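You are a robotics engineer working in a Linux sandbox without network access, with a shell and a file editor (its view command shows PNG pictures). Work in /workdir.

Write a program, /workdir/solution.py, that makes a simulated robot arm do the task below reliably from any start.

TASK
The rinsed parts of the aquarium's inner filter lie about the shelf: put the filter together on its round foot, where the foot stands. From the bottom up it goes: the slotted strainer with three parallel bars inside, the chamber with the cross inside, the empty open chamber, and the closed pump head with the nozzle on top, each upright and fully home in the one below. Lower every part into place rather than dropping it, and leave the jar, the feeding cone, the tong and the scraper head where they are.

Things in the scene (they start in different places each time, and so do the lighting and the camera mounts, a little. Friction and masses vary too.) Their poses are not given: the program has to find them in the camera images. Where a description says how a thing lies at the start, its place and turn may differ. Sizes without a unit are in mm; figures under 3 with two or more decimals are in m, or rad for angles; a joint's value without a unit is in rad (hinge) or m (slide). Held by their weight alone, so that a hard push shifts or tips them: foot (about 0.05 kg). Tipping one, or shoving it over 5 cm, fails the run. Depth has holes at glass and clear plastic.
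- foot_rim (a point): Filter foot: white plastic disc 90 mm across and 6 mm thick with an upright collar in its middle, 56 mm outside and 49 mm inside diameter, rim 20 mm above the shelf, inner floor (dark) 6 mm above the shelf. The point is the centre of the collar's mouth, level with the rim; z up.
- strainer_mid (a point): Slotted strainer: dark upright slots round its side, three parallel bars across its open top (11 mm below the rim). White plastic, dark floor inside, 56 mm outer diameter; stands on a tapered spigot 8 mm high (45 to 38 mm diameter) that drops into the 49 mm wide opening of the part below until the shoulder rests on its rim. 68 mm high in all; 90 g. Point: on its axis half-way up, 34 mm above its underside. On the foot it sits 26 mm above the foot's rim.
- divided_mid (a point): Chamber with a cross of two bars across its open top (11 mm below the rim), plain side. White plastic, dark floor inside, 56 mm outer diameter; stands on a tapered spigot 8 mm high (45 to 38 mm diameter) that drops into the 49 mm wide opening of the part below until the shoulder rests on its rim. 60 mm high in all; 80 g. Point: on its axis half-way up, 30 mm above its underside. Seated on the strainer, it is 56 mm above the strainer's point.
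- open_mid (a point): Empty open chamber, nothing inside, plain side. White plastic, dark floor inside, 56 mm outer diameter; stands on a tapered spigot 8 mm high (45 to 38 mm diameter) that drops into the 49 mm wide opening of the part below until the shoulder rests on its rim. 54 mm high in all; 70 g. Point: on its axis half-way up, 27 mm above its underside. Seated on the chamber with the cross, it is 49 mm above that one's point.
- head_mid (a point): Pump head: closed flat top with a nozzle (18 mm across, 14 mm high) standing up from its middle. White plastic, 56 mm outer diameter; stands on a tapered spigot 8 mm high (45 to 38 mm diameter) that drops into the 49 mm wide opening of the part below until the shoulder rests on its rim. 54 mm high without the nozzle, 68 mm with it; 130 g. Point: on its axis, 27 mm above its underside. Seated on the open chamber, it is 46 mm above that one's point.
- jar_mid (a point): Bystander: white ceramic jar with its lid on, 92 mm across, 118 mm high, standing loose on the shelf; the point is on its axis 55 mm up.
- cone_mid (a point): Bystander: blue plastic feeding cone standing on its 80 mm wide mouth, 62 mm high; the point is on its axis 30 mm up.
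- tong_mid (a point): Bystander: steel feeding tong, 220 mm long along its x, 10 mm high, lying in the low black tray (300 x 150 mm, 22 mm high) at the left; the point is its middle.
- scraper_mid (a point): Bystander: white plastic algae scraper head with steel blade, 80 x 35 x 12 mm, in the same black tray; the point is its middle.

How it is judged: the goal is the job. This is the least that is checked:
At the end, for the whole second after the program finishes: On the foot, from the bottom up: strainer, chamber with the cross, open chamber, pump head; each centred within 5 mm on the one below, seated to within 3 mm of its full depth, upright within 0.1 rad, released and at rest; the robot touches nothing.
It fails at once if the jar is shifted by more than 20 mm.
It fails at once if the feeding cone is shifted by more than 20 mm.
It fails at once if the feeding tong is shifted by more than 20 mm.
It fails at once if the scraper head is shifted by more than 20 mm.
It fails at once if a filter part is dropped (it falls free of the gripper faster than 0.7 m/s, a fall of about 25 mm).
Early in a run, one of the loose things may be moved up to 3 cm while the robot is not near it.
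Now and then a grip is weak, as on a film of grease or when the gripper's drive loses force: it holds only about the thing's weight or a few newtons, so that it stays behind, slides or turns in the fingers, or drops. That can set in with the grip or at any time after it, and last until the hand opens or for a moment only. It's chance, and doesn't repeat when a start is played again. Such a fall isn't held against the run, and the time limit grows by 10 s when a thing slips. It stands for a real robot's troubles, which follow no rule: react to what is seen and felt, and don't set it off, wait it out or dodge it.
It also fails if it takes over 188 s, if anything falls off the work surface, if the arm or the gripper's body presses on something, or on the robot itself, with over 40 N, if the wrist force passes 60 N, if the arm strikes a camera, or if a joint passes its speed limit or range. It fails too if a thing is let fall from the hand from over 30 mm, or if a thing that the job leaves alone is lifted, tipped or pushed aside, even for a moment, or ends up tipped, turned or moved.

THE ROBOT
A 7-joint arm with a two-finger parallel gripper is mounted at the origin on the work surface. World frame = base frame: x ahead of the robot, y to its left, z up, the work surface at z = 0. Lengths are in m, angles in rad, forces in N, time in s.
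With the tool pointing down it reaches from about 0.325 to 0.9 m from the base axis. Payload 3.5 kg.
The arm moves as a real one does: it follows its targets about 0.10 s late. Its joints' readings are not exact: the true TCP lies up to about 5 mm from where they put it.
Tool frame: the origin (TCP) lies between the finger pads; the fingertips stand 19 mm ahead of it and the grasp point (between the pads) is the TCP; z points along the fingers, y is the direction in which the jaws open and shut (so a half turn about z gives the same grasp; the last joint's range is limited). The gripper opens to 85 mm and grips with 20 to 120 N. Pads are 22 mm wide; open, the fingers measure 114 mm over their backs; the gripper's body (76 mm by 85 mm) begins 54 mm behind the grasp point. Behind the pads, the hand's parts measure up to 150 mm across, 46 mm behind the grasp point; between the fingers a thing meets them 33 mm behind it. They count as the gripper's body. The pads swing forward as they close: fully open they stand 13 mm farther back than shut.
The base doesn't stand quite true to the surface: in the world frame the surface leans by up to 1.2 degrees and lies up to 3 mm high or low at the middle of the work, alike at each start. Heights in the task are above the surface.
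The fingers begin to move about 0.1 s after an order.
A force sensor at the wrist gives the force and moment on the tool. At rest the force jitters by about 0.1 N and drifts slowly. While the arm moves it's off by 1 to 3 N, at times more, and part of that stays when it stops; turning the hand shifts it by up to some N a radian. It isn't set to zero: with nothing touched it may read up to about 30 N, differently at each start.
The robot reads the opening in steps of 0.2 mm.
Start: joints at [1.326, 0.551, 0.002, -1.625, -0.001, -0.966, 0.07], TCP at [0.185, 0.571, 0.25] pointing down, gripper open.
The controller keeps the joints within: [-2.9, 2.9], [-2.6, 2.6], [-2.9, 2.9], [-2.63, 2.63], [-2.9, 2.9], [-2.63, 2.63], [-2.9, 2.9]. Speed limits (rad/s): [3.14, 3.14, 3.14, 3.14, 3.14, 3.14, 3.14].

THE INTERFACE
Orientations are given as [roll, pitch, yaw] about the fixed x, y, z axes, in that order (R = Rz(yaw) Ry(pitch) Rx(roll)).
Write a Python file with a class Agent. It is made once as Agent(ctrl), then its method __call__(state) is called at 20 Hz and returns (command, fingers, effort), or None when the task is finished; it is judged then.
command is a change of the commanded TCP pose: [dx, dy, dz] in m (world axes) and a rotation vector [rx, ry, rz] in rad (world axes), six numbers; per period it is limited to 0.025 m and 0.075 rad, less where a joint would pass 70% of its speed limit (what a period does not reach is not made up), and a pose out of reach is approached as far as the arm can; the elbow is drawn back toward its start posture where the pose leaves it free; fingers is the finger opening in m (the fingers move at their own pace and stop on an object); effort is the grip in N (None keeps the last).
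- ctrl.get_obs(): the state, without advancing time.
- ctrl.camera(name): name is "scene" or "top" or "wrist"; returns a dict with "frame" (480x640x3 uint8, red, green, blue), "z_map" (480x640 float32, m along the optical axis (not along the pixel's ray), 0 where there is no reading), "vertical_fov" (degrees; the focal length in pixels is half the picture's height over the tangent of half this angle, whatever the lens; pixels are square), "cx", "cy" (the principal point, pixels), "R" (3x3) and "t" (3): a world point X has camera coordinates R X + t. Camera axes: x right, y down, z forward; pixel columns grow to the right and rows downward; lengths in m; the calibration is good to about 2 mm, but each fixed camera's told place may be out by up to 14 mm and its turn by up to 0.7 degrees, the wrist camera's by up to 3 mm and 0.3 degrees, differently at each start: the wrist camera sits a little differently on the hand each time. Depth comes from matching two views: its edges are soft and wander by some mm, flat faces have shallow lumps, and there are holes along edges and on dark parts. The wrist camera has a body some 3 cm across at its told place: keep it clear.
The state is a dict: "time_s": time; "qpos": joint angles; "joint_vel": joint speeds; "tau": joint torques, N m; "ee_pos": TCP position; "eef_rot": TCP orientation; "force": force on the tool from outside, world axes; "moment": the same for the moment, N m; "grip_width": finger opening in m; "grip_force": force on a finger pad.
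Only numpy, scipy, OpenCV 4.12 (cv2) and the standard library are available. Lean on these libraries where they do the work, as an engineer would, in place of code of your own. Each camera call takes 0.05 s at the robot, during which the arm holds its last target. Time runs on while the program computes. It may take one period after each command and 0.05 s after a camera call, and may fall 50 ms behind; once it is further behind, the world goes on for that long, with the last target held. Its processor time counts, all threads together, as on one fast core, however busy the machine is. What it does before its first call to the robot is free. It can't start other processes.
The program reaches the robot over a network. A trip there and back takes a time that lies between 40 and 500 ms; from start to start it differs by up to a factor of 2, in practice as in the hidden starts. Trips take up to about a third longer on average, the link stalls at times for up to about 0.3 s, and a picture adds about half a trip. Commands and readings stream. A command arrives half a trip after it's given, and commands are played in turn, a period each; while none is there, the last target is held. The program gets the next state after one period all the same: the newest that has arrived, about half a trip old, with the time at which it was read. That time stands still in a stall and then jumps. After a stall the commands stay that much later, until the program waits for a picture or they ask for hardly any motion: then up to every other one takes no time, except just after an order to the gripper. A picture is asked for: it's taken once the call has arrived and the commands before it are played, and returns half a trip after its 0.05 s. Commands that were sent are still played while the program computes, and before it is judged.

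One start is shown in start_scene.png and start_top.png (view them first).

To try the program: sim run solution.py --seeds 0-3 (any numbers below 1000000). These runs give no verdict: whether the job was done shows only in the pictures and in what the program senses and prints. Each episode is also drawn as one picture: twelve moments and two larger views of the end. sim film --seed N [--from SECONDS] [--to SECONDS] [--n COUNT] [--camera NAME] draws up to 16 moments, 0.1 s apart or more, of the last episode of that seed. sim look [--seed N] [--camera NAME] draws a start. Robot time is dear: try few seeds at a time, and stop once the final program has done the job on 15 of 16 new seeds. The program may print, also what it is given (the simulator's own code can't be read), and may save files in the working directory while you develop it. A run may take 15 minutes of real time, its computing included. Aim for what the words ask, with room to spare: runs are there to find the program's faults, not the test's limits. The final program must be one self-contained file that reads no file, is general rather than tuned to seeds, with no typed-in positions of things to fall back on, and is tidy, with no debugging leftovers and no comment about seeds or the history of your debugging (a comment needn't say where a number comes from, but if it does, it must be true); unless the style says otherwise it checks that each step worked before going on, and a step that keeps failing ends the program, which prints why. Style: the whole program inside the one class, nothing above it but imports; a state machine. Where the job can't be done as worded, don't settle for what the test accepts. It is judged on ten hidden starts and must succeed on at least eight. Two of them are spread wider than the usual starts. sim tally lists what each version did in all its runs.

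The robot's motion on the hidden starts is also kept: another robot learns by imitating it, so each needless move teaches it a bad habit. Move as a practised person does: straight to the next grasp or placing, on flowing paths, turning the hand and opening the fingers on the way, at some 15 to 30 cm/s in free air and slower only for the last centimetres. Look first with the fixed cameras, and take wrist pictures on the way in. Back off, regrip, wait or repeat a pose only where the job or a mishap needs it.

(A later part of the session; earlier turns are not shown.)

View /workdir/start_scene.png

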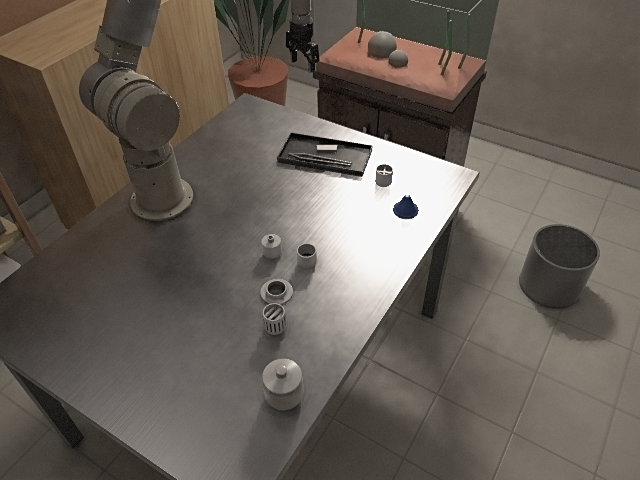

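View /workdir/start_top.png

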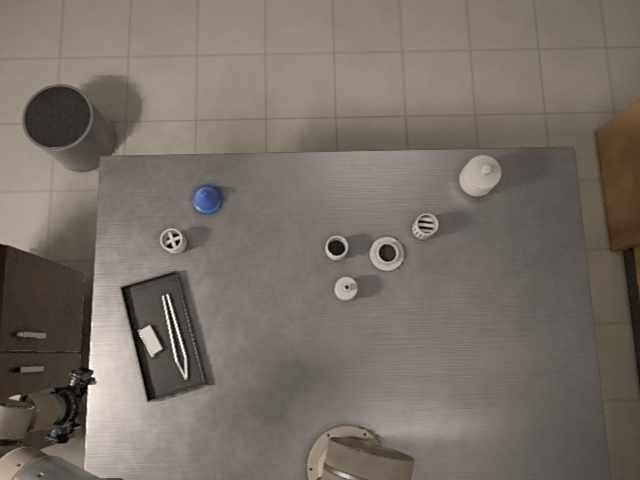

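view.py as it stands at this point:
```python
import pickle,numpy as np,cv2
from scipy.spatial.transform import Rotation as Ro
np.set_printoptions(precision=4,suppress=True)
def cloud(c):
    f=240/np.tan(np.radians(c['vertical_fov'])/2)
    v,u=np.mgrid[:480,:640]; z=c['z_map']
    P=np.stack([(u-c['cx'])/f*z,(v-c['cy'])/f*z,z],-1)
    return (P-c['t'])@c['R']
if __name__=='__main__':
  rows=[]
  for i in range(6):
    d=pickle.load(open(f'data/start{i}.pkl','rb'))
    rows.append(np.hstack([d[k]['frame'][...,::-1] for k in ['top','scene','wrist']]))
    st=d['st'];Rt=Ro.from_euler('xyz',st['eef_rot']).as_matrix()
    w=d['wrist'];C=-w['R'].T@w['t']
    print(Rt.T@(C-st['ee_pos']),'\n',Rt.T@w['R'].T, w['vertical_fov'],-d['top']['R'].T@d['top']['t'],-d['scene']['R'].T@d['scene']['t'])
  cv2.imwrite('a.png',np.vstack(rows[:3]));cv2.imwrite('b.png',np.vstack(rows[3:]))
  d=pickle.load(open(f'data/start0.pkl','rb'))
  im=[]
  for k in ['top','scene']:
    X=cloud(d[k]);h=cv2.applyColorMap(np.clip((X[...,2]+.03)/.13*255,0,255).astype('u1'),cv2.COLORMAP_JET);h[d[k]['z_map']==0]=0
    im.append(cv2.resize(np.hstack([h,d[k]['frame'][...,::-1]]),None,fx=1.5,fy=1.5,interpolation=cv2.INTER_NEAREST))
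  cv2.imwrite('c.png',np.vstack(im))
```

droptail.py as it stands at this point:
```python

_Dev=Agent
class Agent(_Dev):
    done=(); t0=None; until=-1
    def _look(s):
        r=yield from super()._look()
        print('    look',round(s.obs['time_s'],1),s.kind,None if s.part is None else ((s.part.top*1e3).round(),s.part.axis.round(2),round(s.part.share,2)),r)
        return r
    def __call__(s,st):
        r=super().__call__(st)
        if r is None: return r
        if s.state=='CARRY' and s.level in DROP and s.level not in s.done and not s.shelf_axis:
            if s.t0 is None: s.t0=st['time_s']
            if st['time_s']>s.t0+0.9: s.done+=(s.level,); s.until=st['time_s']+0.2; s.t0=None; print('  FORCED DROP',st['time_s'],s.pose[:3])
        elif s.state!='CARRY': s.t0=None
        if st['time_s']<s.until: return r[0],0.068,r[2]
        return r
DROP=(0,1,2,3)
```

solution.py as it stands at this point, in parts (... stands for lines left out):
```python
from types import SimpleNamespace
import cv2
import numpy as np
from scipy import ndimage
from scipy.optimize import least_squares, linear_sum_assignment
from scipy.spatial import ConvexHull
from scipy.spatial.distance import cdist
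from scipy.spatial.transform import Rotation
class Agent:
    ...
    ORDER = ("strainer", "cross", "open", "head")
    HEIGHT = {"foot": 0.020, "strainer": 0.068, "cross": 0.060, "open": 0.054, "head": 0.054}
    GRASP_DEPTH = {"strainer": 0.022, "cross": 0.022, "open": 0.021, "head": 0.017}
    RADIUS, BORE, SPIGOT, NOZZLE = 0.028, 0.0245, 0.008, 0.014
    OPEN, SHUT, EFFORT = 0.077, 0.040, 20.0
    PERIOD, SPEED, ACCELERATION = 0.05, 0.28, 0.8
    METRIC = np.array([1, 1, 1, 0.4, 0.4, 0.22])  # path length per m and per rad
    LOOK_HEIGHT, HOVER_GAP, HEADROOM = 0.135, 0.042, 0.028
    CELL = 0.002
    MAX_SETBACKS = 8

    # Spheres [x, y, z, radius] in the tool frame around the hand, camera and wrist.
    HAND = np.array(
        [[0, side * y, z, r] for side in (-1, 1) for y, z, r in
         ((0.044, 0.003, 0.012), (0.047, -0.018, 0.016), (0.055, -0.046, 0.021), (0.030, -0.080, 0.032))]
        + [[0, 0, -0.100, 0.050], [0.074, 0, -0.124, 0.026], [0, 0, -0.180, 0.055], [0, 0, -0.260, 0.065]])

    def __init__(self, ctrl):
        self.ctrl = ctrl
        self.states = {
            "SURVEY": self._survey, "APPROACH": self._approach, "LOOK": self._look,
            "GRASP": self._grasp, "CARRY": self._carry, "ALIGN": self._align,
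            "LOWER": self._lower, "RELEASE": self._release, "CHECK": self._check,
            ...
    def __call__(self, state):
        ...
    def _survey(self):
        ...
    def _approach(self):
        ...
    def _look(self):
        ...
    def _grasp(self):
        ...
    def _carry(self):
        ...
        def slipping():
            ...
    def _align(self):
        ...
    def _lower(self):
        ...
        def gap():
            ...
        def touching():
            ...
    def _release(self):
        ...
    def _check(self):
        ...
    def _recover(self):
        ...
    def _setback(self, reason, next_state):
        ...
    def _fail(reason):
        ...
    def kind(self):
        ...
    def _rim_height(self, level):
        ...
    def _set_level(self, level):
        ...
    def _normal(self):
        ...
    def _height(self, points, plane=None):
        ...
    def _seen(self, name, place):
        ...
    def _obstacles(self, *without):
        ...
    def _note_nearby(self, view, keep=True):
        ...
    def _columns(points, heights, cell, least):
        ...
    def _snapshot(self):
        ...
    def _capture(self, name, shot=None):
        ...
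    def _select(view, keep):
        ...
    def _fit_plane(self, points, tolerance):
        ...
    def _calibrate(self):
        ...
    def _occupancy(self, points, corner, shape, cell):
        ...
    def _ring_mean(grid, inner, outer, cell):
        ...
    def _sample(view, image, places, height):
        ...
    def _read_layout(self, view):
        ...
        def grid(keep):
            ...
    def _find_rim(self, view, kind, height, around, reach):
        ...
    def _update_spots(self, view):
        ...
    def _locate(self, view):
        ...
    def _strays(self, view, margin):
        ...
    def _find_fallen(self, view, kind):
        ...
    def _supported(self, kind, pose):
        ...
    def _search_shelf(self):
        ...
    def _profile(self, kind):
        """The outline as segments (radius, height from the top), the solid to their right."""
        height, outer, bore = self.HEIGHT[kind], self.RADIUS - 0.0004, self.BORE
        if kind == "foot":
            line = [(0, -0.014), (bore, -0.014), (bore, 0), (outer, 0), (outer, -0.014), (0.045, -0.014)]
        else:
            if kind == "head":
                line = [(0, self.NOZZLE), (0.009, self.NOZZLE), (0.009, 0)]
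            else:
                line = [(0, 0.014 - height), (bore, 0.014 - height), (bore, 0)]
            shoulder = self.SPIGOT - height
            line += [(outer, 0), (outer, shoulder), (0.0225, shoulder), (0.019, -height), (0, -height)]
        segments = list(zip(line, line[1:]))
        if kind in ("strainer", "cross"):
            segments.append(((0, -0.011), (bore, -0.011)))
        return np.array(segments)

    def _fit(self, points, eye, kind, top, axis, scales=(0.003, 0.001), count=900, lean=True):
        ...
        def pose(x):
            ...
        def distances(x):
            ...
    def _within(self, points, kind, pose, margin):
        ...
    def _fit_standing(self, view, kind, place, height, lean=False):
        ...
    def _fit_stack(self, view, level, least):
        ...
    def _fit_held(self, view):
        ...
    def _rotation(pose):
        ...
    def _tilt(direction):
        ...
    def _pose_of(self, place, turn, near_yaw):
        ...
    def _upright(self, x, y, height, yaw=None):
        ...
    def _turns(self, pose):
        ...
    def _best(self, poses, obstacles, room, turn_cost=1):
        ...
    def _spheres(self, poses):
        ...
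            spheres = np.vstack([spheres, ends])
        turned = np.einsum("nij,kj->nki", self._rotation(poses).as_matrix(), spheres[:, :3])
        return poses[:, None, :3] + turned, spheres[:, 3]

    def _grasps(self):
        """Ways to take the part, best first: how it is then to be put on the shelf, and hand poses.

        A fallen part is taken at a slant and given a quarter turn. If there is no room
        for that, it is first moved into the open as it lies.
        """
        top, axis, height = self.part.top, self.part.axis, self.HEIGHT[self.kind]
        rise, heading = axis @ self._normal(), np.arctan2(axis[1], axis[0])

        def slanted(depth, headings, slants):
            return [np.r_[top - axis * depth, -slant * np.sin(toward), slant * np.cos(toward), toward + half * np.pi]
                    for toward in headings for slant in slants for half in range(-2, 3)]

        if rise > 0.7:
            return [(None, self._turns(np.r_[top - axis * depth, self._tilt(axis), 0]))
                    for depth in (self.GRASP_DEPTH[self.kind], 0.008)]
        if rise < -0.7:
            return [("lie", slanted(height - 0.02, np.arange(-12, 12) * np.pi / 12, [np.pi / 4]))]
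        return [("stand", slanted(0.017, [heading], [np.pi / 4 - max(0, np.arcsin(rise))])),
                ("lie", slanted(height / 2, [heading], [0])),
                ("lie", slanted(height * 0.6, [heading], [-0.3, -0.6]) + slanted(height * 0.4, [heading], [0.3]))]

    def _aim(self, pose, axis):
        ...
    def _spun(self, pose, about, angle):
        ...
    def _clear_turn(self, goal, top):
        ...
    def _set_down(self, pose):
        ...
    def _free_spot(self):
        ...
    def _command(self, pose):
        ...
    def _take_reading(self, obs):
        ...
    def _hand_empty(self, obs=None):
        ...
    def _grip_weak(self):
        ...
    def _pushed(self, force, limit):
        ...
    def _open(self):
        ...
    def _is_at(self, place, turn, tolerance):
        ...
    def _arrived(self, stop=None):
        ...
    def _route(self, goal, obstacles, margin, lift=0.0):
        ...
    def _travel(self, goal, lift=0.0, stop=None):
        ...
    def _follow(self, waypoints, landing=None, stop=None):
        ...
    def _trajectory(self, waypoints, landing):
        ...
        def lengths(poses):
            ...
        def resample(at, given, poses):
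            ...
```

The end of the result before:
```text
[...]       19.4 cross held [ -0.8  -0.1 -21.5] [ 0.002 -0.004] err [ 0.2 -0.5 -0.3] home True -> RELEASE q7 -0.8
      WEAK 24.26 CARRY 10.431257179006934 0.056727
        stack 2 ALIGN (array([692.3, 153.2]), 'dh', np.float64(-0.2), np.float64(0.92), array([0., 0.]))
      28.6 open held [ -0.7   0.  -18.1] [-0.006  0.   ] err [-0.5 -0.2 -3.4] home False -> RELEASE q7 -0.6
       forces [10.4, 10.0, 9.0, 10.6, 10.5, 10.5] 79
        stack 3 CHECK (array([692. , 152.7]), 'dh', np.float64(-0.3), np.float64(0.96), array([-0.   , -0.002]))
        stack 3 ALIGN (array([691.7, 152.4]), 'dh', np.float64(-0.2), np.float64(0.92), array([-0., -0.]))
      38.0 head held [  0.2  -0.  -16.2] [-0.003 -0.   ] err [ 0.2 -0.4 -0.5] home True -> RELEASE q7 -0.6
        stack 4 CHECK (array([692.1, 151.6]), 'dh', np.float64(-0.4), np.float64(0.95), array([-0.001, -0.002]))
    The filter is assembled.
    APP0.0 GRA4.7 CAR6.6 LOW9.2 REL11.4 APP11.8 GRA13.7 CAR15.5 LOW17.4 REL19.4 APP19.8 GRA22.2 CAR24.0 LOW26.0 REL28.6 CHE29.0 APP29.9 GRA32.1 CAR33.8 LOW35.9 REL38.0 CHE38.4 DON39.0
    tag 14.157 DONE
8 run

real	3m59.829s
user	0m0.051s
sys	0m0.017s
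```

```bash
cd /workdir; python3 - <<'E'
s=open('solution.py').read()
def rep(a,b,n=1):
    global s
    assert s.count(a)==n,(s.count(a),a)
    s=s.replace(a,b)
rep('''(0.030, -0.080, 0.032))]
        + [[0, 0, -0.100, 0.050], [0.074, 0, -0.124, 0.026], [0, 0, -0.180, 0.055], [0, 0, -0.260, 0.065]])''',
'''(0.030, -0.080, 0.032))]
        + [[0, 0, -0.088, 0.042], [0, 0, -0.130, 0.044], [0, 0, -0.180, 0.047], [0, 0, -0.260, 0.065],
           [0.074, 0, -0.124, 0.026]])''')
rep('''            return [(None, self._turns(np.r_[top - axis * depth, self._tilt(axis), 0]))
                    for depth in (self.GRASP_DEPTH[self.kind], 0.008)]
        if rise < -0.7:
            return [("lie", slanted(height - 0.02, np.arange(-12, 12) * np.pi / 12, [np.pi / 4]))]''',
'''            return [(None, self._turns(np.r_[top - axis * self.GRASP_DEPTH[self.kind], self._tilt(axis), 0])),
                    ("stand", slanted(0.015, around, [0.35, 0.6]))]
        if rise < -0.7:
            return [("lie", slanted(height - 0.02, around, [np.pi / 4]))]''')
rep('''np.arctan2(axis[1], axis[0])

''','''np.arctan2(axis[1], axis[0])
        around = np.arange(-12, 12) * np.pi / 12

''')
rep('''If there is no room
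        for that, it is first moved into the open as it lies.''','''A part that is
        hemmed in is first moved into the open as it stands or lies.''')
rep("[(0, -0.014), (bore, -0.014), (bore, 0)","[(0, -0.0133), (bore, -0.0133), (bore, 0)")
open('solution.py','w').write(s)
d=open('droptail.py').read()
d=d.replace("if st['time_s']>s.t0+0.9:","if np.linalg.norm(s.pose[:2]-s.spot['foot'][:2])<(0.15,0.11,0.09,0.13)[s.level] and st['time_s']>s.t0+.5:")
open('droptail.py','w').write(d)
E
cat >> devtail.py <<'E'
E
cat > fliptail.py <<'E'

_Drop=Agent
DROP=()
class Agent(_Drop):
    fake=0
    def _locate(s,view):
        p=super()._locate(view)
        s.faking=s.level==1 and s.fake<2 and p is not None
        if s.faking:
            s.fake+=1
            p=SimpleNamespace(top=p.top-p.axis*s.HEIGHT[s.kind],axis=-p.axis,share=1.)
        return p
    def _fit_held(s,view): return None if s.faking else super()._fit_held(view)
E
cat solution.py devtail.py droptail.py > drop.py; cat drop.py fliptail.py > flip.py
sim run drop.py --seeds 5-8 | grep -v "drawn\|ALIGN (arr\|forces"; sim run flip.py --seeds 12 | grep -v "ALIGN (arr\|forces"
```

```text
seed 5: ran (16.01 s, 3.04 s of it while the program computed)
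  printed:
        look 2.8 strainer (array([549., 273.,  69.]), array([-0.  , -0.01,  1.  ]), np.float64(0.95)) GRASP
      FORCED DROP 6.1583 [ 0.60169174 -0.03951235  0.13180375]
      WEAK 6.56 CARRY 0.0 0.060738
    strainer: it slipped out of the hand
        look 7.5 strainer (array([524., -34.,  26.]), array([-0.93,  0.36, -0.  ]), np.float64(1.0)) APPROACH
        look 9.4 strainer (array([523., -38.,  26.]), array([-0.93,  0.36, -0.01]), np.float64(0.99)) GRASP
    strainer: the hand has no room to take it
        look 9.4 strainer (array([524., -37.,  25.]), array([-0.93,  0.37, -0.02]), np.float64(0.99)) GRASP
    strainer: the hand has no room to take it
        look 9.4 strainer (array([523., -37.,  25.]), array([-0.93,  0.37, -0.02]), np.float64(0.99)) GRASP
    strainer: the hand has no room to take it
        look 9.4 strainer (array([523., -37.,  25.]), array([-0.93,  0.37, -0.02]), np.float64(0.99)) GRASP
    strainer: the hand has no room to take it
        look 9.4 strainer (array([524., -37.,  25.]), array([-0.93,  0.37, -0.02]), np.float64(1.0)) GRASP
    strainer: the hand has no room to take it
        look 9.4 strainer (array([524., -37.,  25.]), array([-0.93,  0.37, -0.02]), np.float64(1.0)) GRASP
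    strainer: the hand has no room to take it
        look 9.4 strainer (array([523., -37.,  25.]), array([-0.93,  0.37, -0.01]), np.float64(0.99)) GRASP
    strainer: the hand has no room to take it
        look 9.4 strainer (array([523., -37.,  25.]), array([-0.93,  0.36, -0.01]), np.float64(0.99)) GRASP
    Stopped: strainer: too many tries, in the last one the hand has no room to take it.
    APP0.0 GRA2.8 CAR4.6 REC6.8 APP6.9 FAI9.4
    tag 2.552 FAILED
seed 6: ran (67.33 s, 1.96 s of it while the program computed)
  printed:
        look 2.8 strainer (array([515., 394.,  73.]), array([-0.  , -0.01,  1.  ]), np.float64(0.94)) GRASP
      WEAK 6.2 CARRY 10.096231055504177 0.054435000000000004
      FORCED DROP 7.2 [ 0.42828556 -0.17958756  0.12724026]
      WEAK 7.5 CARRY 0.0 0.057682000000000004
    strainer: it slipped out of the hand
        look 8.2 strainer (array([ 424., -210.,   69.]), array([-0.  , -0.01,  1.  ]), np.float64(0.94)) GRASP
      WEAK 10.35 CARRY 3.822983114987437 0.054435000000000004
    strainer: it slipped out of the hand
        look 11.2 strainer (array([ 424., -210.,   68.]), array([-0.  , -0.01,  1.  ]), np.float64(0.94)) GRASP
      15.8 strainer held [ -0.1   0.  -21.3] [-0.003  0.004] err [-0.5  0.1 -0.3] home True -> RELEASE q7 -1.3
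        look 18.7 cross (array([432.,  95.,  63.]), array([-0.  , -0.01,  1.  ]), np.float64(0.95)) GRASP
      FORCED DROP 22.025 [ 0.42467669 -0.22189193  0.14715335]
      WEAK 22.48 CARRY 0.0 0.061693000000000005
    cross: it slipped out of the hand
        stack 1 CHECK (array([ 421.5, -324.9]), 'dh', np.float64(0.1), np.float64(0.87), array([-0.003,  0.002]))
    cross: it is not seated on the stack
        look 24.7 cross (array([ 422., -241.,   60.]), array([-0.  , -0.01,  1.  ]), np.float64(0.95)) GRASP
      29.3 cross held [  0.4  -0.1 -21.6] [-0.002 -0.   ] err [ 0.1 -0.2 -0.1] home True -> RELEASE q7 -1.3
        look 32.7 open (array([639., 194.,  58.]), array([-0.  , -0.01,  1.  ]), np.float64(0.98)) GRASP
      FORCED DROP 36.5167 [ 0.45599741 -0.24391404  0.19639715]
      WEAK 36.82 CARRY 0.0 0.058446000000000005
    open: it slipped out of the hand
        stack 2 CHECK (array([ 420.8, -328. ]), 'dh', np.float64(0.1), np.float64(0.95), array([ 0.002, -0.001]))
    open: it is not seated on the stack
        look 39.4 open (array([ 500., -147.,   29.]), array([0.47, 0.88, 0.  ]), np.float64(0.98)) GRASP
      48.1 open held [ 14.1   0.  -11.8] [0.707 0.005] err [-0.5 -0.2 -0.2] home True -> RELEASE q7 -2.3
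        look 50.6 open (array([ 491., -106.,   55.]), array([-0.  , -0.01,  1.  ]), np.float64(0.97)) GRASP
      55.5 open held [  0.5  -0.  -20.3] [-0.002 -0.   ] err [-0.3 -0.2 -0.2] home True -> RELEASE q7 -1.3
        look 57.8 head (array([654., -69.,  56.]), array([-0.  , -0.01,  1.  ]), np.float64(0.96)) GRASP
      FORCED DROP 60.775 [ 0.5056397  -0.23417018  0.2313776 ]
      WEAK 61.07 CARRY 0.0 0.057491
    head: it slipped out of the hand
        stack 3 CHECK (array([ 420.4, -328.9]), 'dh', np.float64(0.3), np.float64(0.96), array([0.004, 0.004]))
    head: it is not seated on the stack
        look 63.2 head (array([ 504., -353.,   28.]), array([ 0.19, -0.98, -0.01]), np.float64(0.96)) GRASP
    head: the hand has no room to take it
        look 63.2 head (array([ 504., -353.,   28.]), array([ 0.2 , -0.98, -0.01]), np.float64(0.97)) GRASP
    head: the hand has no room to take it
        look 63.2 head (array([ 504., -353.,   28.]), array([ 0.2 , -0.98, -0.01]), np.float64(0.97)) GRASP
    head: the hand has no room to take it
        look 63.2 head (array([ 504., -353.,   28.]), array([ 0.19, -0.98, -0.01]), np.float64(0.97)) GRASP
    head: the hand has no room to take it
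        look 63.2 head (array([ 504., -353.,   28.]), array([ 0.19, -0.98, -0.01]), np.float64(0.97)) GRASP
    head: the hand has no room to take it
        look 63.2 head (array([ 504., -353.,   28.]), array([ 0.19, -0.98, -0.01]), np.float64(0.98)) GRASP
    head: the hand has no room to take it
        look 63.2 head (array([ 504., -353.,   28.]), array([ 0.2 , -0.98, -0.01]), np.float64(0.97)) GRASP
    Stopped: head: too many tries, in the last one the hand has no room to take it.
    APP0.0 GRA2.8 CAR4.7 REC7.7 APP7.8 GRA8.2 CAR10.0 REC10.6 APP10.7 GRA11.2 CAR12.8 LOW14.0 REL15.8 APP16.1 GRA18.7 CAR20.5 CHE22.7 APP23.6 GRA24.7 CAR26.4 LOW27.6 REL29.3 APP29.6 GRA32.7 CAR34.4 CHE37.1 APP37.9 GRA39.4 CAR42.8 LOW45.8 REL48.1 APP49.0 GRA50.6 CAR52.2 LOW53.9 REL55.5 APP55.8 GRA57.8 CAR59.5 REC61.3 CHE61.4 APP62.1 FAI63.2
    tag 5.718 FAILED
seed 7: ran (65.99 s, 2.17 s of it while the program computed)
  printed:
        look 5.2 strainer (array([ 505., -374.,   66.]), array([-0., -0.,  1.]), np.float64(0.94)) GRASP
      FORCED DROP 8.4917 [ 0.47028113 -0.07053173  0.11409224]
      WEAK 8.84 CARRY 0.0 0.06112
    strainer: it slipped out of the hand
        stack 0 CHECK (array([477.2,  71. ]), 'dh', np.float64(0.2), np.float64(0.94), array([-0., -0.]))
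    strainer: it is not seated on the stack
        look 11.4 strainer (array([377.,  27.,  29.]), array([-0.24,  0.97,  0.  ]), np.float64(0.96)) GRASP
      21.0 strainer held [14.3  0.2 -9.5] [0.712 0.015] err [ 0.3  0.3 -0.9] home True -> RELEASE q7 -2.0
        look 23.6 strainer (array([451., -45.,  69.]), array([-0.  , -0.01,  1.  ]), np.float64(0.95)) GRASP
      28.6 strainer held [  0.2   0.1 -18.6] [-0.002  0.001] err [ 0.  -0.3 -0.6] home True -> RELEASE q7 -1.0
        look 31.2 cross (array([ 609., -215.,   60.]), array([-0.  , -0.01,  1.  ]), np.float64(0.95)) GRASP
      FORCED DROP 34.2417 [ 0.51921364 -0.02065556  0.1473424 ]
      WEAK 34.59 CARRY 0.0 0.060738
    cross: it slipped out of the hand
        stack 1 CHECK (array([476.8,  70.2]), 'dh', np.float64(-0.1), np.float64(0.88), array([-0.003, -0.007]))
    cross: it is not seated on the stack
        look 37.0 cross (array([514.,   7.,  61.]), array([-0.  , -0.01,  1.  ]), np.float64(0.93)) GRASP
      41.6 cross held [  0.1   0.  -21.1] [0.    0.002] err [ 0.1  0.2 -0.4] home True -> RELEASE q7 -1.3
        look 43.4 open (array([588., 244.,  57.]), array([-0.  , -0.01,  1.  ]), np.float64(0.97)) GRASP
      FORCED DROP 46.225 [0.52289919 0.14190298 0.19764475]
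      WEAK 46.58 CARRY 0.0 0.060165
    open: it slipped out of the hand
        stack 2 CHECK (array([476.4,  68.5]), 'dh', np.float64(-0.1), np.float64(0.93), array([-0.003, -0.001]))
    open: it is not seated on the stack
        look 49.0 open (array([532., 160.,  57.]), array([-0.  , -0.01,  1.  ]), np.float64(0.96)) GRASP
      53.7 open held [ -0.6   0.1 -18.4] [ 0.003 -0.   ] err [-0.2 -0.5 -0.3] home True -> RELEASE q7 -1.3
        look 56.1 head (array([440., 320.,  58.]), array([-0.  , -0.01,  1.  ]), np.float64(0.96)) GRASP
      FORCED DROP 58.8917 [0.45855363 0.18972973 0.2274864 ]
      WEAK 59.23 CARRY 0.0 0.059019
    head: it slipped out of the hand
        stack 3 CHECK (array([476.3,  67.1]), 'dh', np.float64(-0.0), np.float64(0.97), array([ 0.006, -0.006]))
    head: it is not seated on the stack
        look 61.6 head (array([525., 116.,  30.]), array([ 0.8, -0.6, -0. ]), np.float64(0.98)) GRASP
    head: the hand has no room to take it
        look 61.6 head (array([525., 116.,  30.]), array([ 0.8 , -0.59, -0.  ]), np.float64(0.97)) GRASP
    head: the hand has no room to take it
        look 61.6 head (array([525., 116.,  31.]), array([ 0.8, -0.6, -0. ]), np.float64(0.96)) GRASP
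    head: the hand has no room to take it
        look 61.6 head (array([525., 116.,  31.]), array([ 0.8, -0.6, -0. ]), np.float64(0.96)) GRASP
    head: the hand has no room to take it
        look 61.6 head (array([525., 116.,  30.]), array([ 0.8, -0.6, -0. ]), np.float64(0.97)) GRASP
    head: the hand has no room to take it
        look 61.6 head (array([525., 116.,  30.]), array([ 0.8 , -0.6 , -0.01]), np.float64(0.97)) GRASP
    head: the hand has no room to take it
        look 61.6 head (array([525., 116.,  31.]), array([ 0.81, -0.59, -0.  ]), np.float64(0.97)) GRASP
    Stopped: head: too many tries, in the last one the hand has no room to take it.
    APP0.0 GRA5.2 CAR7.0 CHE9.2 APP10.1 GRA11.4 CAR15.6 LOW18.6 REL21.0 APP22.0 GRA23.6 CAR25.4 LOW26.4 REL28.6 APP29.0 GRA31.2 CAR33.0 CHE34.9 APP35.7 GRA37.0 CAR38.7 LOW39.9 REL41.6 APP41.9 GRA43.4 CAR45.3 CHE46.8 APP47.7 GRA49.0 CAR50.7 LOW52.0 REL53.7 APP54.0 GRA56.1 CAR57.9 CHE59.8 APP60.2 FAI61.6
    tag 2.996 FAILED
seed 8: ran (40.13 s, 1.96 s of it while the program computed)
  printed:
        look 2.8 strainer (array([488., 364.,  72.]), array([-0.01, -0.01,  1.  ]), np.float64(0.94)) GRASP
      FORCED DROP 6.1583 [0.48283502 0.05139851 0.11450508]
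      WEAK 6.45 CARRY 0.0 0.059783
    strainer: it slipped out of the hand
        look 7.3 strainer (array([395.,  37.,  29.]), array([-0.98,  0.17, -0.01]), np.float64(0.98)) GRASP
    strainer: the hand does not reach it
        look 15.2 strainer (array([395.,  40.,  29.]), array([-0.98,  0.18, -0.01]), np.float64(0.97)) GRASP
    strainer: the hand does not reach it
        look 22.4 strainer (array([395.,  40.,  29.]), array([-0.98,  0.18, -0.01]), np.float64(0.98)) GRASP
    strainer: the hand does not reach it
        look 29.7 strainer (array([395.,  40.,  29.]), array([-0.98,  0.18, -0.01]), np.float64(0.99)) GRASP
    strainer: the hand does not reach it
        look 37.0 strainer (array([395.,  41.,  28.]), array([-0.98,  0.19, -0.02]), np.float64(0.98)) GRASP
    strainer: the hand has no room to take it
        look 37.0 strainer (array([395.,  41.,  28.]), array([-0.98,  0.19, -0.01]), np.float64(0.99)) GRASP
    strainer: the hand has no room to take it
        look 37.0 strainer (array([395.,  41.,  28.]), array([-0.98,  0.19, -0.01]), np.float64(0.99)) GRASP
    strainer: the hand has no room to take it
        look 37.0 strainer (array([395.,  41.,  28.]), array([-0.98,  0.19, -0.01]), np.float64(0.98)) GRASP
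    Stopped: strainer: too many tries, in the last one the hand has no room to take it.
    APP0.0 GRA2.8 CAR4.6 REC6.7 APP6.8 GRA7.3 APP12.9 LOO14.6 GRA15.2 APP20.1 LOO21.9 GRA22.4 APP27.4 LOO29.1 GRA29.7 APP34.8 LOO36.5 FAI37.0
    tag 0.176 FAILED
4 run
seed 12: ran (86.6 s, 0.47 s of it while the program computed)
  printed:
        look 3.9 strainer (array([ 454., -190.,   69.]), array([-0.  , -0.01,  1.  ]), np.float64(0.94)) GRASP
      10.0 strainer held [ -0.6   0.  -20.7] [-0.006  0.002] err [-0.3  0.1 -0.7] home True -> RELEASE q7 -0.4
        look 11.5 cross (array([607., 188.,   4.]), array([ 0.  ,  0.01, -1.  ]), 1.0) GRASP
      21.0 cross held [-28.   -0.3  28.6] [-0.699 -0.007] err [ 0.3  0.2 -1.7] home True -> RELEASE q7 -0.3
        look 23.7 cross (array([604., 123.,  32.]), array([-0.71, -0.7 , -0.  ]), 1.0) GRASP
      32.8 cross held [-12.1  -0.  -11.9] [-0.714  0.   ] err [-0.2  0.4 -1.5] home True -> RELEASE q7 -0.3
    cross: it is not where it was expected
        look 35.4 cross None APPROACH
    cross: it is not where it was expected
        look 37.5 cross None APPROACH
        look 39.3 cross (array([610., 131.,   4.]), array([ 0.  ,  0.01, -1.  ]), np.float64(0.99)) GRASP
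      48.8 cross held [-29.2   0.1  26.6] [-0.701  0.003] err [-0.3  0.6 -0.4] home True -> RELEASE q7 -0.6
        look 51.5 cross (array([617.,  92.,  31.]), array([-0.26, -0.97, -0.03]), np.float64(0.99)) GRASP
      WEAK 55.08 CARRY 6.077393037267029 0.056918
      60.5 cross held [-14.4  -0.  -12.2] [-0.718  0.002] err [-0.2  0.6 -0.7] home True -> RELEASE q7 -0.6
        look 63.1 cross (array([630., 109.,  64.]), array([-0.  , -0.01,  1.  ]), np.float64(0.94)) GRASP
      67.8 cross held [ -0.9  -0.1 -20.4] [0.001 0.002] err [-0.2  0.2 -0.3] home True -> RELEASE q7 -0.8
        look 70.3 open (array([ 658., -110.,   56.]), array([-0.  , -0.01,  1.  ]), np.float64(0.97)) GRASP
      75.9 open held [ -0.   -0.1 -20.6] [-0.    -0.002] err [-0.2  0.3 -0.2] home True -> RELEASE q7 -0.6
        look 78.2 head (array([483., -34.,  56.]), array([-0.  , -0.01,  1.  ]), np.float64(0.96)) GRASP
      83.8 head held [ -0.5  -0.1 -16.5] [-0.001 -0.003] err [ 0.2 -0.2 -0.4] home True -> RELEASE q7 -0.6
        stack 4 CHECK (array([580.4, 277.1]), 'dh', np.float64(-0.3), np.float64(0.96), array([ 0.   , -0.003]))
    The filter is assembled.
    APP0.0 GRA3.9 CAR5.6 LOW7.9 REL10.0 APP10.3 GRA11.5 CAR14.7 LOW17.7 REL21.0 APP22.0 GRA23.7 CAR26.9 LOW29.8 REL32.8 APP33.8 GRA39.3 CAR42.6 LOW45.6 REL48.8 APP49.8 GRA51.5 CAR54.9 LOW57.8 REL60.5 APP61.5 GRA63.1 CAR64.8 LOW66.2 REL67.8 APP68.1 GRA70.3 CAR72.2 LOW74.3 REL75.9 APP76.3 GRA78.2 CAR79.9 LOW81.9 REL83.8 CHE84.1 DON84.8
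    tag 4.215 DONE
seed 12 drawn, picture: /workdir/pics/film_26_12.png
1 run
```

```bash
cd /workdir; cat > t2.py <<'E'
from view import *
from solution import Agent
def load(tag,i):
    log,pics=pickle.load(open(f'data/r_{tag}.pkl','rb'))
    if i is None: return pics
    n,s,t,shot,v=pics[i];a=Agent(None);vars(a).update(pickle.loads(v));return a,shot
if __name__=='__main__':
  ims=[]
  for tag in('2.552','5.718','2.996','0.176'):
    a,shot=load(tag,-1);ims.append(shot['frame'][...,::-1])
  P=load('4.215',None);print([(i,p[0],p[1],round(p[2],1)) for i,p in enumerate(P)])
  for i,p in enumerate(P):
    if p[1]=='LOOK' and 35<p[2]<40:
        a,shot=load('4.215',i);ims.append(shot['frame'][...,::-1]);v=a._capture('wrist',shot);print(a.pose,a.spot,a._update_spots(v),[len(x) for x in a._strays(v,.005)])
        o=a._supported;a._supported=lambda k,p:(print('  ',p,o(k,p)),o(k,p))[1];print(a._find_fallen(v,'cross'))
  cv2.imwrite('a.png',np.vstack([np.hstack(ims[:3]),np.hstack(ims[3:6])]))
E
python3 t2.py
```

View /workdir/a.png

```text
[(0, 'top', 'SURVEY', 0.0), (1, 'wrist', 'SURVEY', 0.0), (2, 'wrist', 'LOOK', 3.9), (3, 'wrist', 'ALIGN', 7.9), (4, 'wrist', 'LOOK', 11.5), (5, 'wrist', 'ALIGN', 17.7), (6, 'wrist', 'LOOK', 23.7), (7, 'wrist', 'ALIGN', 29.8), (8, 'wrist', 'LOOK', 35.4), (9, 'scene', 'LOOK', 35.4), (10, 'wrist', 'LOOK', 37.5), (11, 'scene', 'LOOK', 37.5), (12, 'wrist', 'LOOK', 39.3), (13, 'wrist', 'ALIGN', 45.6), (14, 'wrist', 'LOOK', 51.5), (15, 'wrist', 'ALIGN', 57.8), (16, 'wrist', 'LOOK', 63.1), (17, 'wrist', 'ALIGN', 66.2), (18, 'wrist', 'LOOK', 70.3), (19, 'wrist', 'ALIGN', 74.3), (20, 'wrist', 'LOOK', 78.2), (21, 'wrist', 'ALIGN', 81.9), (22, 'wrist', 'CHECK', 84.8)]
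[ 0.6099  0.1293  0.1361  0.0126 -0.0025  0.7893] {'strainer': array([0.5809, 0.2763, 0.0791]), 'cross': array([0.6099, 0.1293, 0.06  ]), 'open': array([0.6119, 0.1313, 0.054 ]), 'head': array([ 0.4815, -0.0292,  0.054 ]), 'foot': array([0.581 , 0.2771, 0.08  ])} {'open': array([0.6119, 0.1313])} []
None
[ 0.6099  0.1293  0.1361  0.0126 -0.0025  0.7893] {'strainer': array([0.5809, 0.2763, 0.0791]), 'cross': array([0.6099, 0.1293, 0.06  ]), 'open': array([0.6119, 0.1313, 0.054 ]), 'head': array([ 0.4815, -0.0292,  0.054 ]), 'foot': array([0.581 , 0.2771, 0.08  ])} {} [53]
None
[ 0.6605 -0.1132  0.136   0.0124 -0.0025  1.3129] {'strainer': array([0.5809, 0.2763, 0.0791]), 'cross': array([ 0.6605, -0.1132,  0.06  ], dtype=float32), 'open': array([ 0.6585, -0.1092,  0.054 ]), 'head': array([ 0.4815, -0.0292,  0.054 ]), 'foot': array([0.581 , 0.2771, 0.08  ])} {'open': array([ 0.6585, -0.1092])} []
None
[ 0.6605 -0.1132  0.136   0.0124 -0.0025  1.3129] {'strainer': array([0.5809, 0.2763, 0.0791]), 'cross': array([ 0.6605, -0.1132,  0.06  ], dtype=float32), 'open': array([ 0.6585, -0.1092,  0.054 ]), 'head': array([ 0.4815, -0.0292,  0.054 ]), 'foot': array([0.581 , 0.2771, 0.08  ])} {} [52]
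   namespace(top=array([0.6119, 0.0923, 0.0177]), axis=array([-0.2003, -0.9797,  0.0064]), share=np.float64(0.7115384615384616), score=np.float64(0.6481892455942126)) True
namespace(top=array([0.6119, 0.0923, 0.0177]), axis=array([-0.2003, -0.9797,  0.0064]), share=np.float64(0.7115384615384616), score=np.float64(0.6481892455942126))
[ 0.6203  0.1142  0.1392  0.0092 -0.0025  1.3129] {'strainer': array([0.5809, 0.2763, 0.0791]), 'cross': array([0.6203, 0.1142, 0.06  ], dtype=float32), 'open': array([ 0.6585, -0.1092,  0.054 ]), 'head': array([ 0.4815, -0.0292,  0.054 ]), 'foot': array([0.581 , 0.2771, 0.08  ])} {} [6571]
   namespace(top=array([0.6104, 0.1312, 0.0039]), axis=array([ 0.0026,  0.0097, -0.9999]), share=np.float64(0.9893503727369543), score=np.float64(0.9834324971426012)) True
   namespace(top=array([0.6101, 0.1296, 0.0749]), axis=array([-0.0042, -0.0089,  1.    ]), share=np.float64(0.751863684771033), score=np.float64(0.7463102922862389)) True
namespace(top=array([0.6104, 0.1312, 0.0039]), axis=array([ 0.0026,  0.0097, -0.9999]), share=np.float64(0.9893503727369543), score=np.float64(0.9834324971426012))
```

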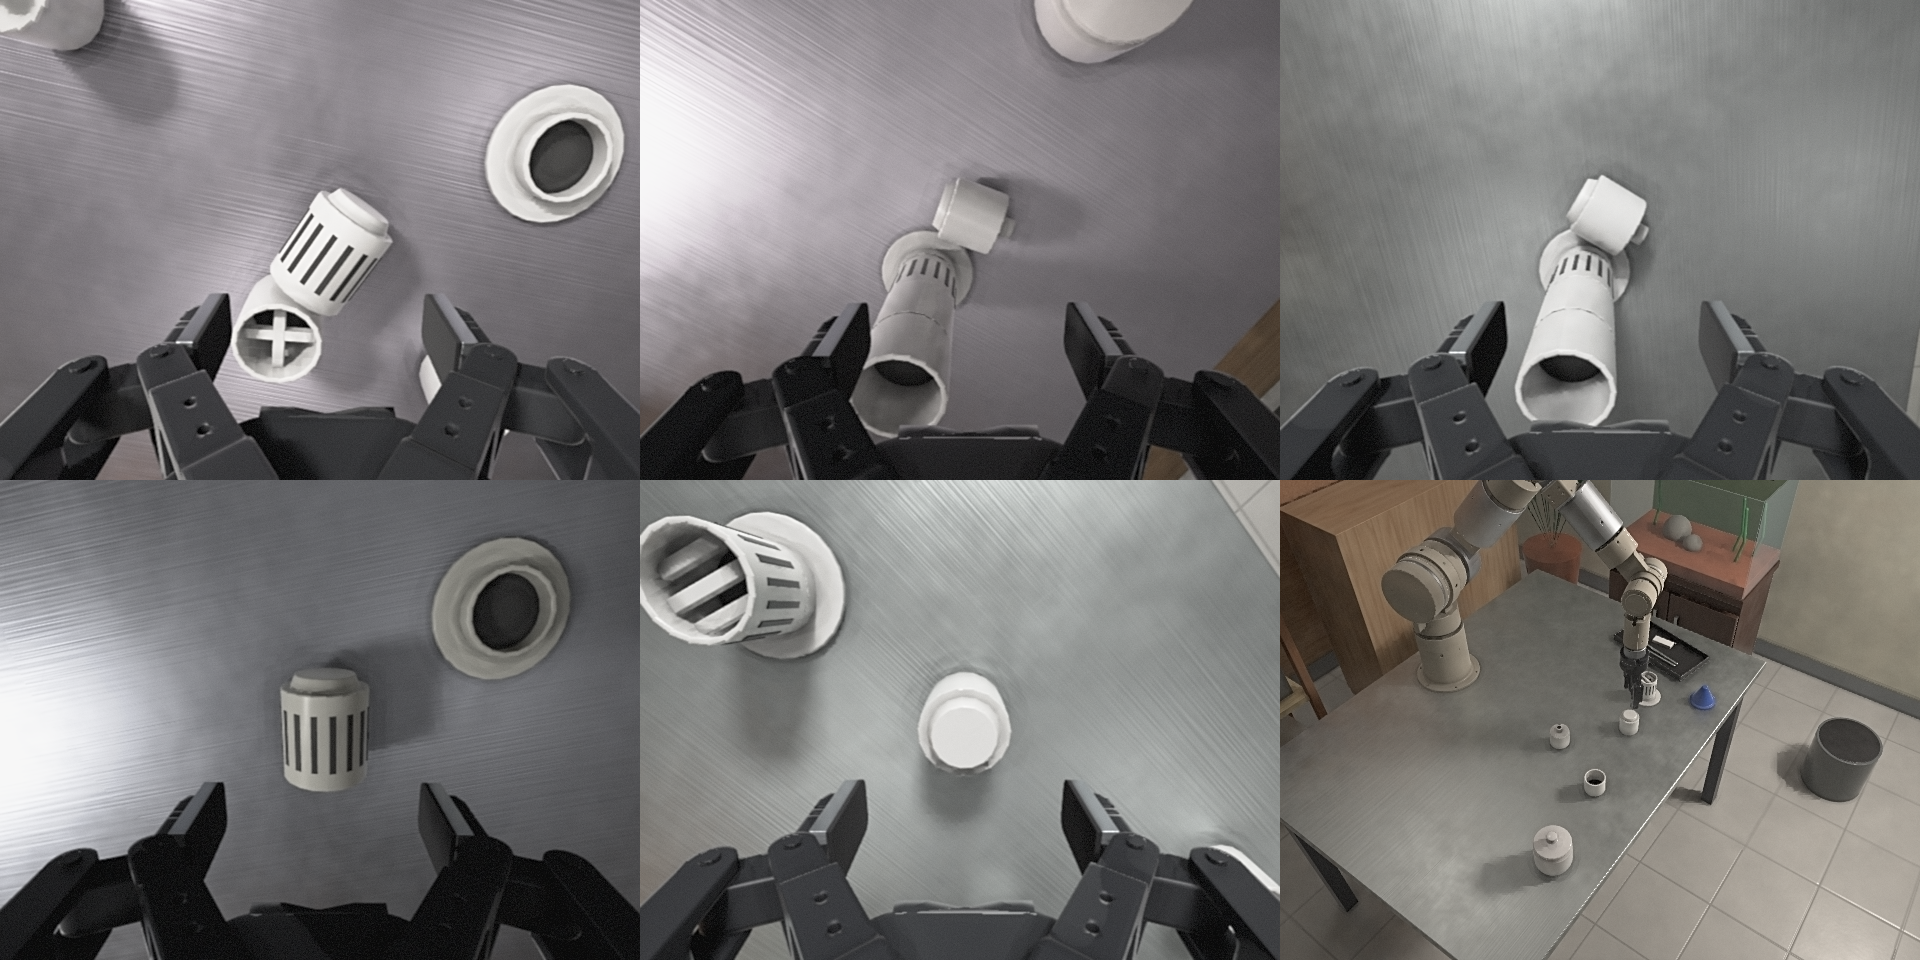

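```bash
cd /workdir; cat > t3.py <<'E'
from t2 import *
for tag in('2.552','5.718','2.996','0.176'):
    a,shot=load(tag,-1);v=a._capture('wrist',shot);a.part=a._locate(v);ob=a._obstacles(a.kind);print(tag,a.pose,a.part.top,a.spot,len(a.fixtures),len(a.nearby),len(ob))
    for k,poses in a._grasps():
        g,c=a._best(poses,ob,.008,2);cs,r=a._spheres(g[None]);cs=cs[0]
        from scipy.spatial.distance import cdist
        d=np.hypot(np.maximum(cdist(cs[:,:2],ob[:,:2])-ob[:,2],0),np.maximum(a._height(cs)[:,None]-ob[:,3],0))-r[:,None];i,j=np.unravel_index(d.argmin(),d.shape)
        print('  ',k,g,round(c,4),a.HAND[i],j,ob[j])
E
python3 t3.py
```

```text
2.552 [ 0.556  -0.0461  0.1327  0.0092 -0.0053  0.224 ] [ 0.5234 -0.0373  0.0251] {'strainer': array([ 0.5551, -0.0497,  0.0619]), 'cross': array([ 0.498 , -0.0281,  0.06  ]), 'open': array([ 0.4585, -0.1731,  0.054 ]), 'head': array([ 0.548 , -0.0561,  0.054 ]), 'foot': array([ 0.642 , -0.1821,  0.02  ])} 220 86 310
   stand [ 0.5392 -0.0435  0.0254 -0.2863 -0.7313 -0.3732] -0.0132 [ 0.     0.    -0.088  0.042] 236 [ 0.484  -0.012   0.002   0.0621]
   lie [ 0.5551 -0.0497  0.0256  0.     -0.     -0.3732] -0.0053 [ 0.     0.047 -0.018  0.016] 309 [ 0.548  -0.0561  0.028   0.068 ]
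   lie [ 0.5614 -0.0522  0.0257  0.1094  0.2794 -0.3732] -0.0031 [0.    0.044 0.003 0.012] 309 [ 0.548  -0.0561  0.028   0.068 ]
5.718 [ 0.4984 -0.3265  0.2226  0.0068 -0.0018  0.5535] [ 0.504  -0.3528  0.0276] {'strainer': array([ 0.4221, -0.3247,  0.0797]), 'cross': array([ 0.4217, -0.3255,  0.1316]), 'open': array([ 0.4205, -0.3285,  0.1779]), 'head': array([ 0.4986, -0.3263,  0.055 ]), 'foot': array([ 0.4204, -0.3289,  0.178 ])} 222 71 294
   stand [ 0.5006 -0.3361  0.0278  0.7699  0.1554 -1.3716] -0.0021 [0.    0.044 0.003 0.012] 253 [ 0.452  -0.332   0.002   0.1794]
   lie [ 0.4986 -0.3263  0.0279 -0.      0.     -1.3716] -0.021 [ 0.     0.055 -0.046  0.021] 293 [ 0.4204 -0.3289  0.028   0.178 ]
   lie [ 0.4997 -0.3316  0.0278  0.2941  0.0594 -1.3716] -0.014 [ 0.     0.055 -0.046  0.021] 247 [ 0.444  -0.348   0.002   0.1793]
2.996 [ 0.5034  0.1312  0.2257  0.0053 -0.0049  1.473 ] [0.5252 0.1162 0.0305] {'strainer': array([0.477 , 0.0702, 0.0794]), 'cross': array([0.4768, 0.0702, 0.1312]), 'open': array([0.476 , 0.0682, 0.1774]), 'head': array([0.5035, 0.1322, 0.0549]), 'foot': array([0.4763, 0.0671, 0.178 ])} 209 35 245
   stand [0.5115 0.1263 0.0306 0.4651 0.6329 2.5079] -0.0198 [ 0.    -0.055 -0.046  0.021] 244 [0.4763 0.0671 0.028  0.178 ]
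   lie [ 0.5035  0.1322  0.0306 -0.      0.      2.5079] -0.0258 [ 0.    -0.03  -0.08   0.032] 233 [0.484  0.1    0.002  0.1394]
   lie [ 0.4991  0.1354  0.0306 -0.3553 -0.4835  2.5079] -0.012 [ 0.    -0.044  0.003  0.012] 228 [0.476  0.1    0.002  0.1748]
0.176 [ 0.4281  0.034   0.1362  0.0081 -0.0042 -0.1904] [0.3949 0.0406 0.0284] {'strainer': array([0.4283, 0.0342, 0.0617]), 'cross': array([ 0.3545, -0.2896,  0.06  ]), 'open': array([0.6445, 0.0087, 0.054 ]), 'head': array([0.4261, 0.026 , 0.054 ]), 'foot': array([ 0.4761, -0.094 ,  0.02  ])} 172 27 203
   stand [ 0.4116  0.0374  0.0287 -0.1473 -0.7715 -0.1887] -0.0018 [0.    0.044 0.003 0.012] 202 [0.4261 0.026  0.028  0.068 ]
   lie [ 0.4283  0.0342  0.0289  0.     -0.     -0.1887] -0.0055 [ 0.     0.047 -0.018  0.016] 202 [0.4261 0.026  0.028  0.068 ]
   lie [ 0.435   0.033   0.029   0.0563  0.2947 -0.1887] -0.0039 [0.    0.044 0.003 0.012] 202 [0.4261 0.026  0.028  0.068 ]
```

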